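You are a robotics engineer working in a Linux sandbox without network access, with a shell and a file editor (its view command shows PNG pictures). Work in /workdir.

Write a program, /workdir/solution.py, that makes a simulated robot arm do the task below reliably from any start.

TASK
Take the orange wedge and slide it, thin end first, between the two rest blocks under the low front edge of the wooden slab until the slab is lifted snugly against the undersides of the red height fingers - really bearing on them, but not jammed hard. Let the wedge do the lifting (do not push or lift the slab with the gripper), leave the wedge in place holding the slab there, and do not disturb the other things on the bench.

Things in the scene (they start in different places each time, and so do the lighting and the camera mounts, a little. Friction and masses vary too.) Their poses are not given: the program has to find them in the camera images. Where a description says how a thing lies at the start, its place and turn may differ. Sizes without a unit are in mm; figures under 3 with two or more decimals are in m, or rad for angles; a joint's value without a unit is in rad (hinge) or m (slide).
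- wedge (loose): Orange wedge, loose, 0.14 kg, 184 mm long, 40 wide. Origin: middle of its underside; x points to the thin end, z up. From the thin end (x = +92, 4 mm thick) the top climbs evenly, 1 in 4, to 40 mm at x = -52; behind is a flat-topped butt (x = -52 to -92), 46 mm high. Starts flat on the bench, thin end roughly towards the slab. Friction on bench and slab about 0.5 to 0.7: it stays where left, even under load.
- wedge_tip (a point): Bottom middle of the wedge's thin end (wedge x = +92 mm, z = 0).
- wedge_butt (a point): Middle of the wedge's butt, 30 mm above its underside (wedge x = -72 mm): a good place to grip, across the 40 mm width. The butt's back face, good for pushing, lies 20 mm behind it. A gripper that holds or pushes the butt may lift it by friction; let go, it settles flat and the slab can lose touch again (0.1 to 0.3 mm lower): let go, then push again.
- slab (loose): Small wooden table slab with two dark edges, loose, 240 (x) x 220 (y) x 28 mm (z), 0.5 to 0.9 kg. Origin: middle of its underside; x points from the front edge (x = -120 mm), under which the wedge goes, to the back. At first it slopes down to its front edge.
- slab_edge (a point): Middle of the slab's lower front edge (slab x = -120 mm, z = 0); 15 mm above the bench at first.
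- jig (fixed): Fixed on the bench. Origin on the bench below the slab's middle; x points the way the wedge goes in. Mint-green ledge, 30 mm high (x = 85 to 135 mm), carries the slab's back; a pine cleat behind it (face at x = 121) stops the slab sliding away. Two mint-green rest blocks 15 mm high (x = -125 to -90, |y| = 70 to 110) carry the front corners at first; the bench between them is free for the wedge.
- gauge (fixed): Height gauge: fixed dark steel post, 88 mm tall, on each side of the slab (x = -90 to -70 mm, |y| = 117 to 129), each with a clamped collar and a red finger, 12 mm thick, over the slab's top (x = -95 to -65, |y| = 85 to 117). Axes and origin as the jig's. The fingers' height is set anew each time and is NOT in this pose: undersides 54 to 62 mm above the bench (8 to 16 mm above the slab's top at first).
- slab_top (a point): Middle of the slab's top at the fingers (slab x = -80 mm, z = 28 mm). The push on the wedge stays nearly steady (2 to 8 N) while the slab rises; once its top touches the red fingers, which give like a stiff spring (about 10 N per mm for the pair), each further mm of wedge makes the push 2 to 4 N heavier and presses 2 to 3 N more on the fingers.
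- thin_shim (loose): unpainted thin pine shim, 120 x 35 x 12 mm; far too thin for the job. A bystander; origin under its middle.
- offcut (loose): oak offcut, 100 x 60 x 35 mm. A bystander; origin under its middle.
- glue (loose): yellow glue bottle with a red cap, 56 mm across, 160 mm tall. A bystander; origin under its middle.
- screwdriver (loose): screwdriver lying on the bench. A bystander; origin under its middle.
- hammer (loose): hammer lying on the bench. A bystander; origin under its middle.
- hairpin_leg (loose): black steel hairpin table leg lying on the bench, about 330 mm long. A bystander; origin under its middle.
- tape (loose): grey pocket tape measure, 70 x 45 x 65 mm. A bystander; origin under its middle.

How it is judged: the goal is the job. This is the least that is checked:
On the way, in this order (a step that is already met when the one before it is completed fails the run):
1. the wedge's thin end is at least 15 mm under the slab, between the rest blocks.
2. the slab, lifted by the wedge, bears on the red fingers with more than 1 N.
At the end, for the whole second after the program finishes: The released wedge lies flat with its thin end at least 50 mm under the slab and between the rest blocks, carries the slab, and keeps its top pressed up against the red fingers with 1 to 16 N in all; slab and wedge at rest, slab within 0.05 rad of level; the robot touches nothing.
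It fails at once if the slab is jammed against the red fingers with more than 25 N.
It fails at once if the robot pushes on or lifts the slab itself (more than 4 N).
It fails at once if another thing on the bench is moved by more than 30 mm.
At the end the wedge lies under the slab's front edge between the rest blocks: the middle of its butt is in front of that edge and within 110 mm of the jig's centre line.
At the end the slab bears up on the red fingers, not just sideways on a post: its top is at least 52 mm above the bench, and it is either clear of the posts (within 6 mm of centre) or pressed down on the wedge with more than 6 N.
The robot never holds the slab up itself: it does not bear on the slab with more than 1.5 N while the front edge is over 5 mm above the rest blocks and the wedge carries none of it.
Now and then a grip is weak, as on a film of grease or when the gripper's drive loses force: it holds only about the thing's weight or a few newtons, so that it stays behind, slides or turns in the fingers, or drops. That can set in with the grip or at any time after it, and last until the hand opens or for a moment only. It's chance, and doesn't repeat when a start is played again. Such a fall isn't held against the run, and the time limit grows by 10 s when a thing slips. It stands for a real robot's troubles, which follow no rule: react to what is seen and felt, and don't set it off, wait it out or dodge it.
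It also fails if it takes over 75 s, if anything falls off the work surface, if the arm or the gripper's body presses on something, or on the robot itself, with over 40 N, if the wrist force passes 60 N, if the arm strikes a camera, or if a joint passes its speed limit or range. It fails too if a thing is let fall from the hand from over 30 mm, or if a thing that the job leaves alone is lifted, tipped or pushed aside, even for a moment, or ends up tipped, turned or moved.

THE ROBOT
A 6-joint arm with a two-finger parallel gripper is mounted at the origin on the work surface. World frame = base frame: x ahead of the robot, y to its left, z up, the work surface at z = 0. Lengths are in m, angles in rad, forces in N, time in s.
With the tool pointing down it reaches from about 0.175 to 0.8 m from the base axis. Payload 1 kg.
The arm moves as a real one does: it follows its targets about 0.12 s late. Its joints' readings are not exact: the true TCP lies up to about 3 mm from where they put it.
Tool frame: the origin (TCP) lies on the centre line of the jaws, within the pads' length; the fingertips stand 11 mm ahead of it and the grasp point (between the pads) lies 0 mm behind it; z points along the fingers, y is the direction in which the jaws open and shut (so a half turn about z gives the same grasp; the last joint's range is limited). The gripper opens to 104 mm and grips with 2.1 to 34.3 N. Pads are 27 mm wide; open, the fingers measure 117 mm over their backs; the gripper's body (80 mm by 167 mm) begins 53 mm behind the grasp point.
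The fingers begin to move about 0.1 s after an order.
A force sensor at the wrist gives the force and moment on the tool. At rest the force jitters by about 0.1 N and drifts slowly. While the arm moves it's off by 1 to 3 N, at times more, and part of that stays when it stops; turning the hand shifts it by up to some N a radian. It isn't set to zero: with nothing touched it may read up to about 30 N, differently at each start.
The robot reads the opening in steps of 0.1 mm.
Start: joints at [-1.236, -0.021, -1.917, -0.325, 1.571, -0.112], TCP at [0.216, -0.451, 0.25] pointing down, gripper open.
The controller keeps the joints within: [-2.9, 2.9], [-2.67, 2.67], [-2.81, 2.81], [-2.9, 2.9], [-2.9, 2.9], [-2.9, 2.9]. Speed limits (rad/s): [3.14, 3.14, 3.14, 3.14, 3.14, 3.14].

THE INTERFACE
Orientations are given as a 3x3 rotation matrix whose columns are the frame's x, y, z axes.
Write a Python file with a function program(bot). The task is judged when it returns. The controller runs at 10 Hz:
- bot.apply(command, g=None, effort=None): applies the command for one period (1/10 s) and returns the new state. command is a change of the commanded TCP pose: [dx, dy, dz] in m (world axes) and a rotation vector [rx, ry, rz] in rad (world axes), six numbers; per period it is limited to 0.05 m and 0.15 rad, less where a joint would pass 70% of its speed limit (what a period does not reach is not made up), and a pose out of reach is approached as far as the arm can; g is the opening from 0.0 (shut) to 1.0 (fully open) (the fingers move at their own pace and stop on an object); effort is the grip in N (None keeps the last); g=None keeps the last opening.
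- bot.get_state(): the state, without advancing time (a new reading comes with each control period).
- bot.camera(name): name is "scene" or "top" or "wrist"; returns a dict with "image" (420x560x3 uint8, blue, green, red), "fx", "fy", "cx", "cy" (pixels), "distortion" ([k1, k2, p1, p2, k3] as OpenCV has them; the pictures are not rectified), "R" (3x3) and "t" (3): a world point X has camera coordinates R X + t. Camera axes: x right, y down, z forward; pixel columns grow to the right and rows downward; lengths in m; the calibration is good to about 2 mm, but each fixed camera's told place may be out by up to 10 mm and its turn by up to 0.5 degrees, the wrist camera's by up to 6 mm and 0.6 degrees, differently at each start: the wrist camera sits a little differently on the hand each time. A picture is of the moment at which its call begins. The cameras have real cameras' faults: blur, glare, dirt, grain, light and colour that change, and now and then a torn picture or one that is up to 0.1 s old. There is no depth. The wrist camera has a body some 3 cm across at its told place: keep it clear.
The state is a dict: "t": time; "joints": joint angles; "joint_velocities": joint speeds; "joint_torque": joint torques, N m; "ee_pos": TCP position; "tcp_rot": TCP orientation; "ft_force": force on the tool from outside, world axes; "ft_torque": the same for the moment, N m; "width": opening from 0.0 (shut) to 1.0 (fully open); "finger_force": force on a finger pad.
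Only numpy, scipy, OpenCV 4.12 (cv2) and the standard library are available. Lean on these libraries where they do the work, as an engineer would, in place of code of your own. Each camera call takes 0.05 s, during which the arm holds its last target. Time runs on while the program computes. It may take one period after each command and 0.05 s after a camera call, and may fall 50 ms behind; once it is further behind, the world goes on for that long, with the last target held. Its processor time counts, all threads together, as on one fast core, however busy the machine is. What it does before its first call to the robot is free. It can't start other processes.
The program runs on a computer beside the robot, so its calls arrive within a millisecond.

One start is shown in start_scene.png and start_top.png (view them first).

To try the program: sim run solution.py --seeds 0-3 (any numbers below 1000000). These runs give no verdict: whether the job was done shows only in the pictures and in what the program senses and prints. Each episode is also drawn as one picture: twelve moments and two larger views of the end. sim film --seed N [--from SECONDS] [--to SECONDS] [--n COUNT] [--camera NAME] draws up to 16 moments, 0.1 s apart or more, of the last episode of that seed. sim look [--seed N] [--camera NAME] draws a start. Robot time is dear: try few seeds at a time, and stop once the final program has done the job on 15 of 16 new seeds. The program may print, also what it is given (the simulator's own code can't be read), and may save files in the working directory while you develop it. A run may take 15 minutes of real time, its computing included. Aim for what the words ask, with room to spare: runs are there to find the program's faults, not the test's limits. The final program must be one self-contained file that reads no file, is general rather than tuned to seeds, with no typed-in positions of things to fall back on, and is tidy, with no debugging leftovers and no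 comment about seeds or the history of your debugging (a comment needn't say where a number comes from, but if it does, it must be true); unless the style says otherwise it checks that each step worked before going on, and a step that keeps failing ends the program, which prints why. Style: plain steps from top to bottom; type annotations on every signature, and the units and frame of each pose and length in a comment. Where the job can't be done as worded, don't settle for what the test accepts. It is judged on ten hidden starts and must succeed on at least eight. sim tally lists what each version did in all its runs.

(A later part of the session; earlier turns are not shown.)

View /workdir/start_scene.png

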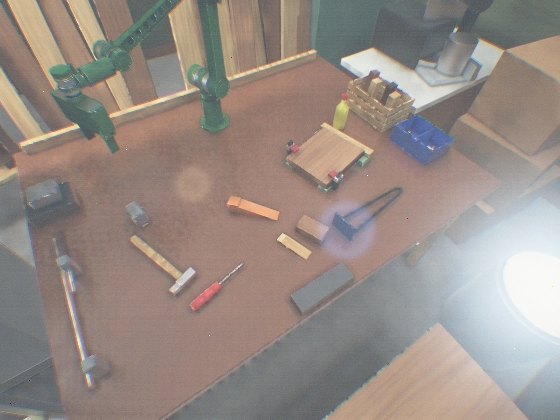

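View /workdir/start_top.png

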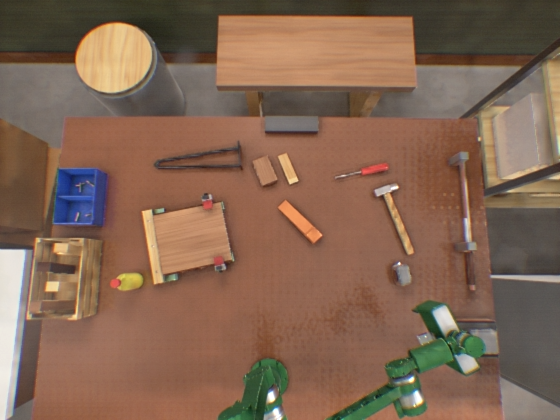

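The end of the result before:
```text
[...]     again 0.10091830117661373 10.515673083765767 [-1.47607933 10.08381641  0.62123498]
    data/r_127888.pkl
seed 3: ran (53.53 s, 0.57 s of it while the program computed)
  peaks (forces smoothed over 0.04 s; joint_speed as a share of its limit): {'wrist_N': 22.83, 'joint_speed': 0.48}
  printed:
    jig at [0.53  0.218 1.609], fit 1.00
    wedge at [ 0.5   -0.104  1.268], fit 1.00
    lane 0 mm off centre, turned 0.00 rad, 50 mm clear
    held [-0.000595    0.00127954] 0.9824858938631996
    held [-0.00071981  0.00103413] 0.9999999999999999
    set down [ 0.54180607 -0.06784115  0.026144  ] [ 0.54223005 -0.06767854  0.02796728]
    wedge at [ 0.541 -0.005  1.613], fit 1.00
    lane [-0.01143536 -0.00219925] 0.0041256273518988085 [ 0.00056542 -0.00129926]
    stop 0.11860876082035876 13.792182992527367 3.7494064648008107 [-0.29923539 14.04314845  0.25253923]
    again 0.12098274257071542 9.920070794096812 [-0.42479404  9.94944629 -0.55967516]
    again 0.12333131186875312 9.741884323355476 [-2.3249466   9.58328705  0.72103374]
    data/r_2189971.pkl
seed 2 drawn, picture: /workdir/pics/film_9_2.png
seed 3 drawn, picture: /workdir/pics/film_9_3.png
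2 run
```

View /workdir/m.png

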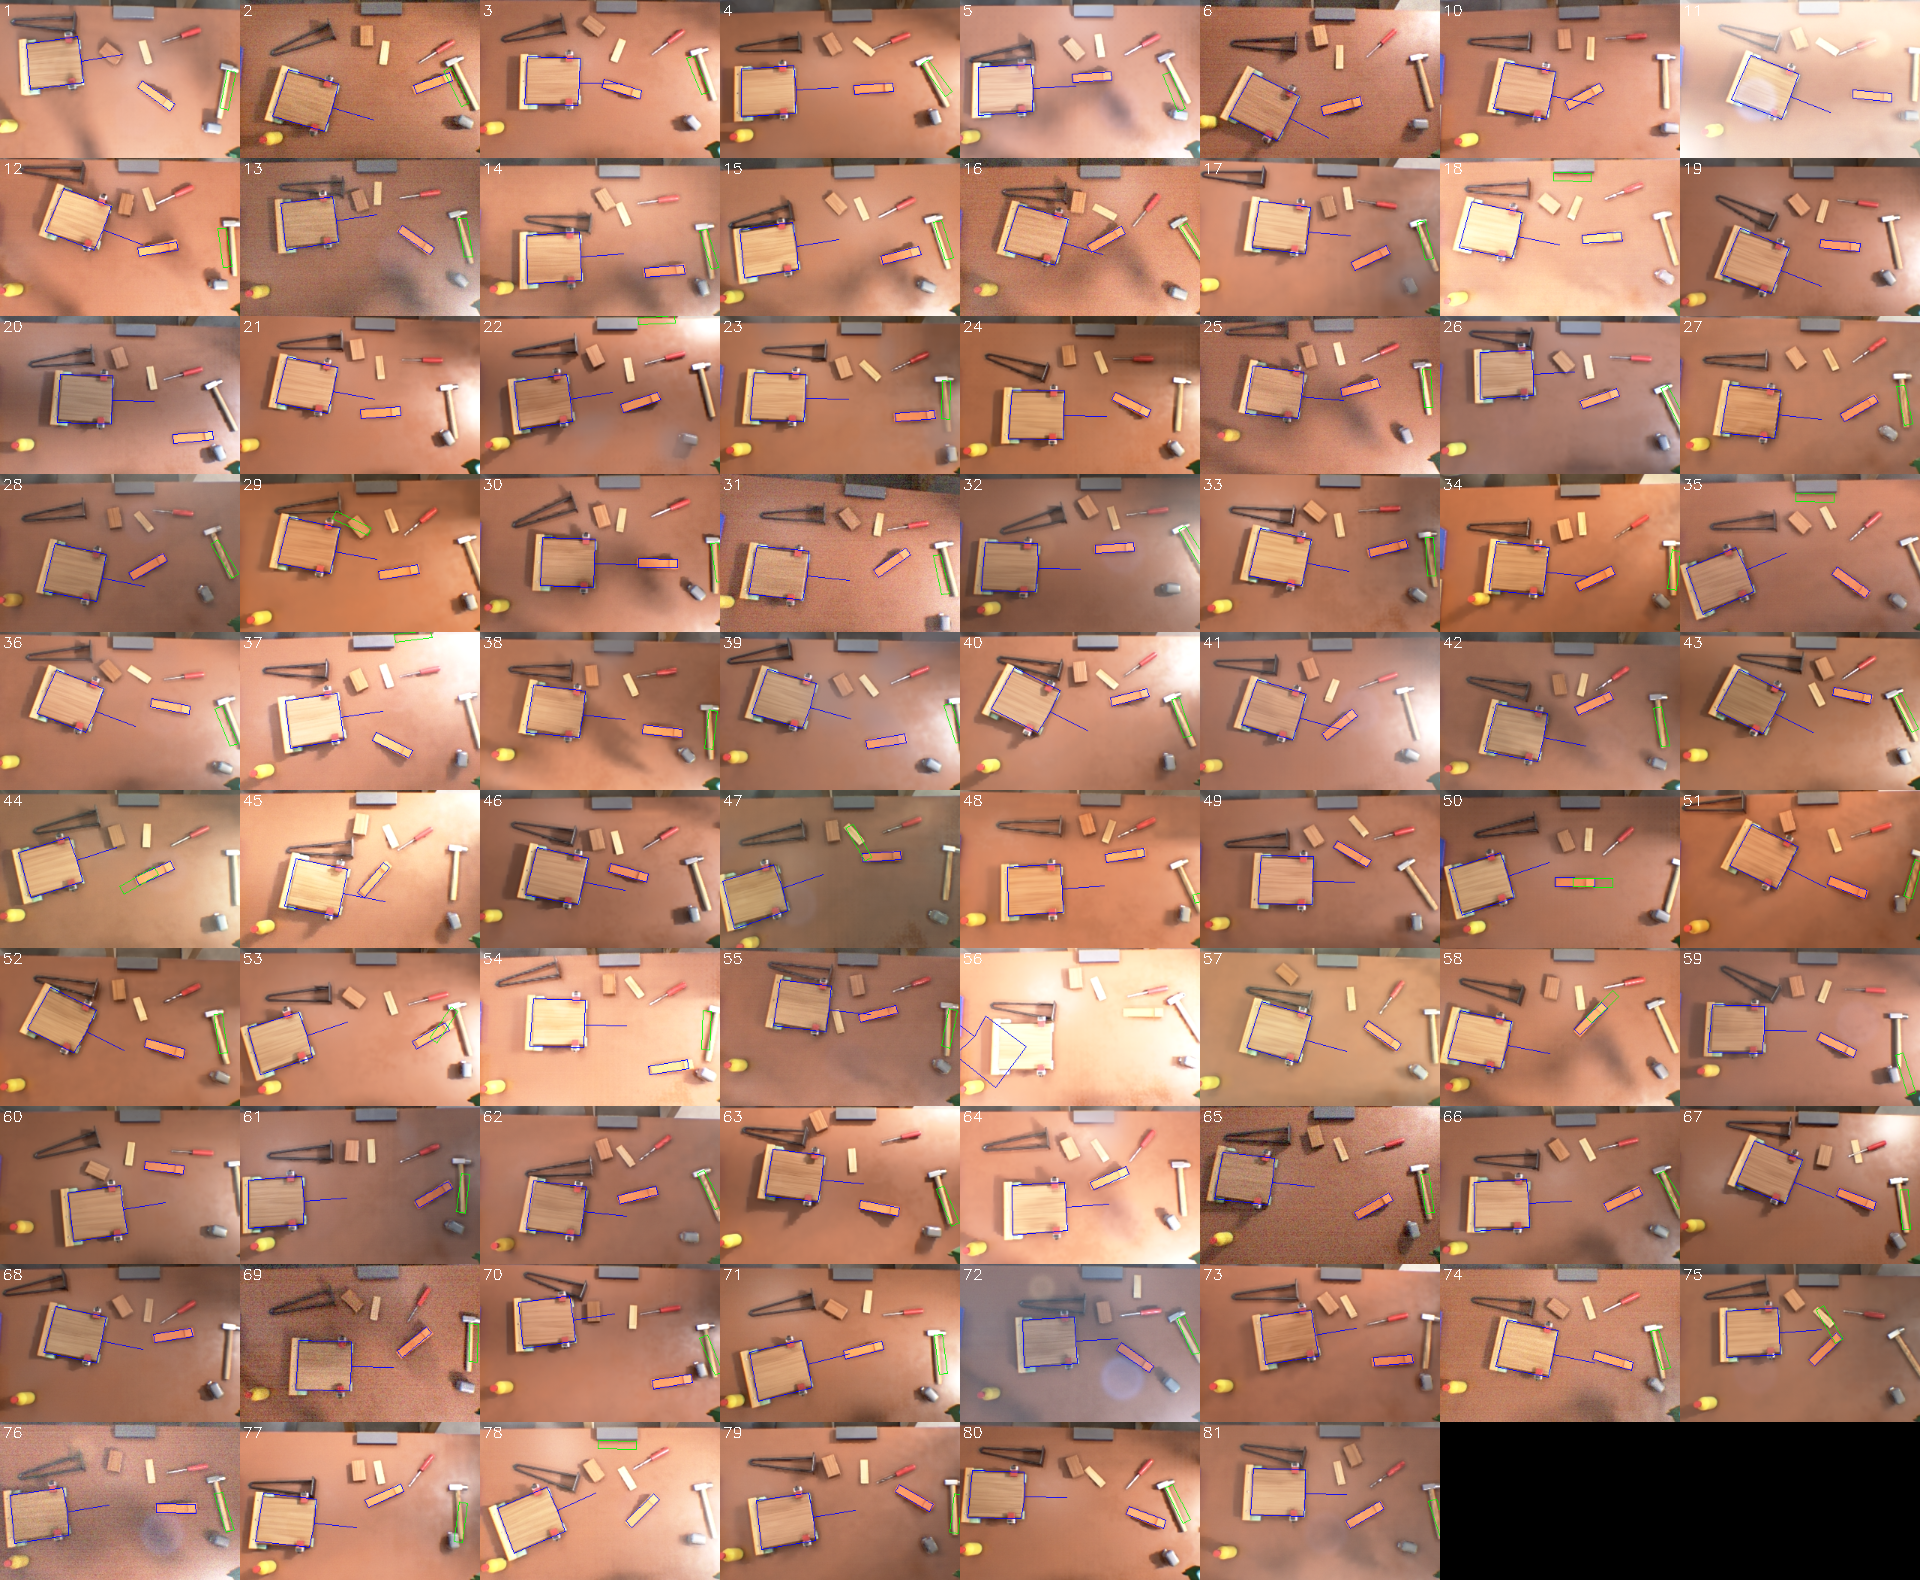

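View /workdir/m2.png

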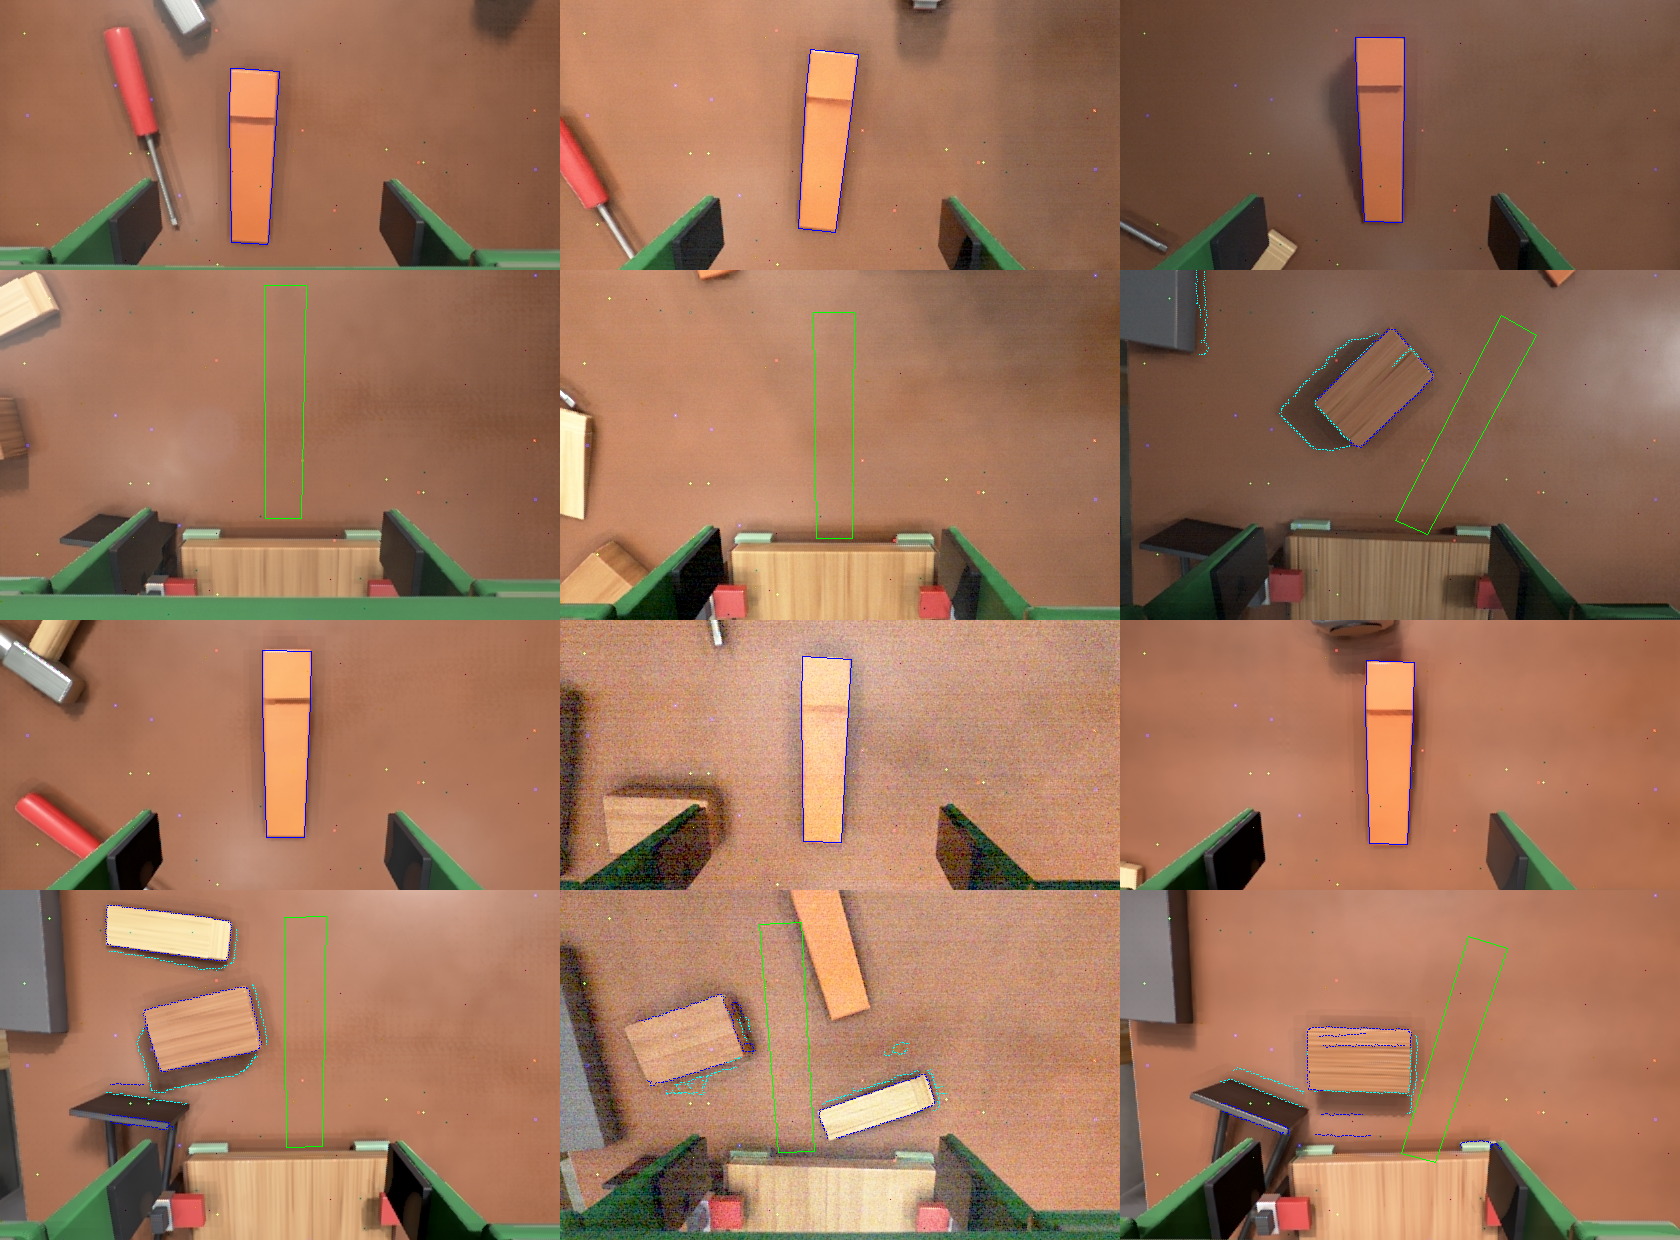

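```bash
cd /workdir; cat > plot.py <<'E'
import pickle,sys,numpy as np,cv2
def plot(series,W=900,H=300,title=''):
    im=np.full((H,W,3),255,np.uint8)
    xs=np.concatenate([s[0] for s in series]); ys=np.concatenate([s[1] for s in series])
    x0,x1,y0,y1=xs.min(),xs.max(),ys.min()-.5,ys.max()+.5
    f=lambda x,y:np.c_[40+(np.asarray(x)-x0)/(x1-x0)*(W-50),H-20-(np.asarray(y)-y0)/(y1-y0)*(H-30)].astype(np.int32)
    st=lambda r:[s for s in(.5,1,2,5,10,20,50) if r/s<16][0]
    for y in np.arange(np.ceil(y0/st(y1-y0))*st(y1-y0),y1,st(y1-y0)): p=f([x0,x1],[y,y]); cv2.line(im,tuple(p[0]),tuple(p[1]),(220,)*3); cv2.putText(im,'%g'%y,(2,p[0,1]+4),0,.4,(0,0,0))
    for x in np.arange(np.ceil(x0/st(x1-x0))*st(x1-x0),x1,st(x1-x0)): p=f([x,x],[y0,y1]); cv2.line(im,tuple(p[0]),tuple(p[1]),(220,)*3); cv2.putText(im,'%g'%x,(p[0,0]-8,H-5),0,.4,(0,0,0))
    for s,c in zip(series,[(255,0,0),(0,150,0),(0,0,255),(0,0,0),(200,0,200)]): cv2.polylines(im,[f(*s)],False,c,1,16)
    cv2.putText(im,title,(50,20),0,.5,(0,0,0)); return im
def load(fn):
    log,pics=pickle.load(open(fn,'rb'))
    t=np.array([l[2]['t'] for l in log]);P=np.array([l[2]['ee_pos'] for l in log]);F=np.array([l[2]['ft_force'] for l in log]);C=np.cumsum([l[0][:3] for l in log],0)
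    i0=[i for i,l in enumerate(log) if l[1].get('g') and abs(l[1]['g']*.104-.022)<.003][-1]
    low=[i for i in range(i0+10,len(log)) if P[i,2]<.031]; i0,i1=low[0]+6,low[-1]
    a=-log[i0][2]['tcp_rot'][:,0]; sl=slice(i0,i1); F=F[i0:i0+2].mean(0)-F[sl]
    return t[sl],(P[sl]-P[i0])@a*1e3,(C[sl]-C[i0])@a*1e3,F@a,F@np.cross([0,0,1],a),F[:,2],(P[sl,2]-P[i0,2])*1e3,pics
if __name__=='__main__':
  rows=[]
  for fn in sys.argv[1:]:
    t,d,c,f,fy,fz,z,pics=load(fn); m=d>d.max()-22
    rows.append(np.hstack([plot([(t,f),(t,fy),(t,fz),(t,c-d),(t,z)],title=fn+' f,fy,fz,cmd-meas,z'),plot([(d[m],f[m]),(c[m],f[m])],title='f vs meas, cmd')]))
  cv2.imwrite('m.png',np.vstack(rows))
E
python3 plot.py data/r_127888.pkl data/r_2189971.pkl
cat > pics.py <<'E'
import pickle,sys,numpy as np,cv2
ims=[]
for fn in sys.argv[1:]:
    ims+=[p['image'] for n,t,p in pickle.load(open(fn,'rb'))[1] if n=='wrist']
ims=[cv2.resize(i,(480,360)) for i in ims]
while len(ims)%4: ims.append(ims[0]*0)
cv2.imwrite('m2.png',np.vstack([np.hstack(ims[i:i+4]) for i in range(0,len(ims),4)]))
E
python3 pics.py data/r_127888.pkl data/r_2189971.pkl
```

View /workdir/m.png

View /workdir/m2.png

View /workdir/pics/film_9_3.png

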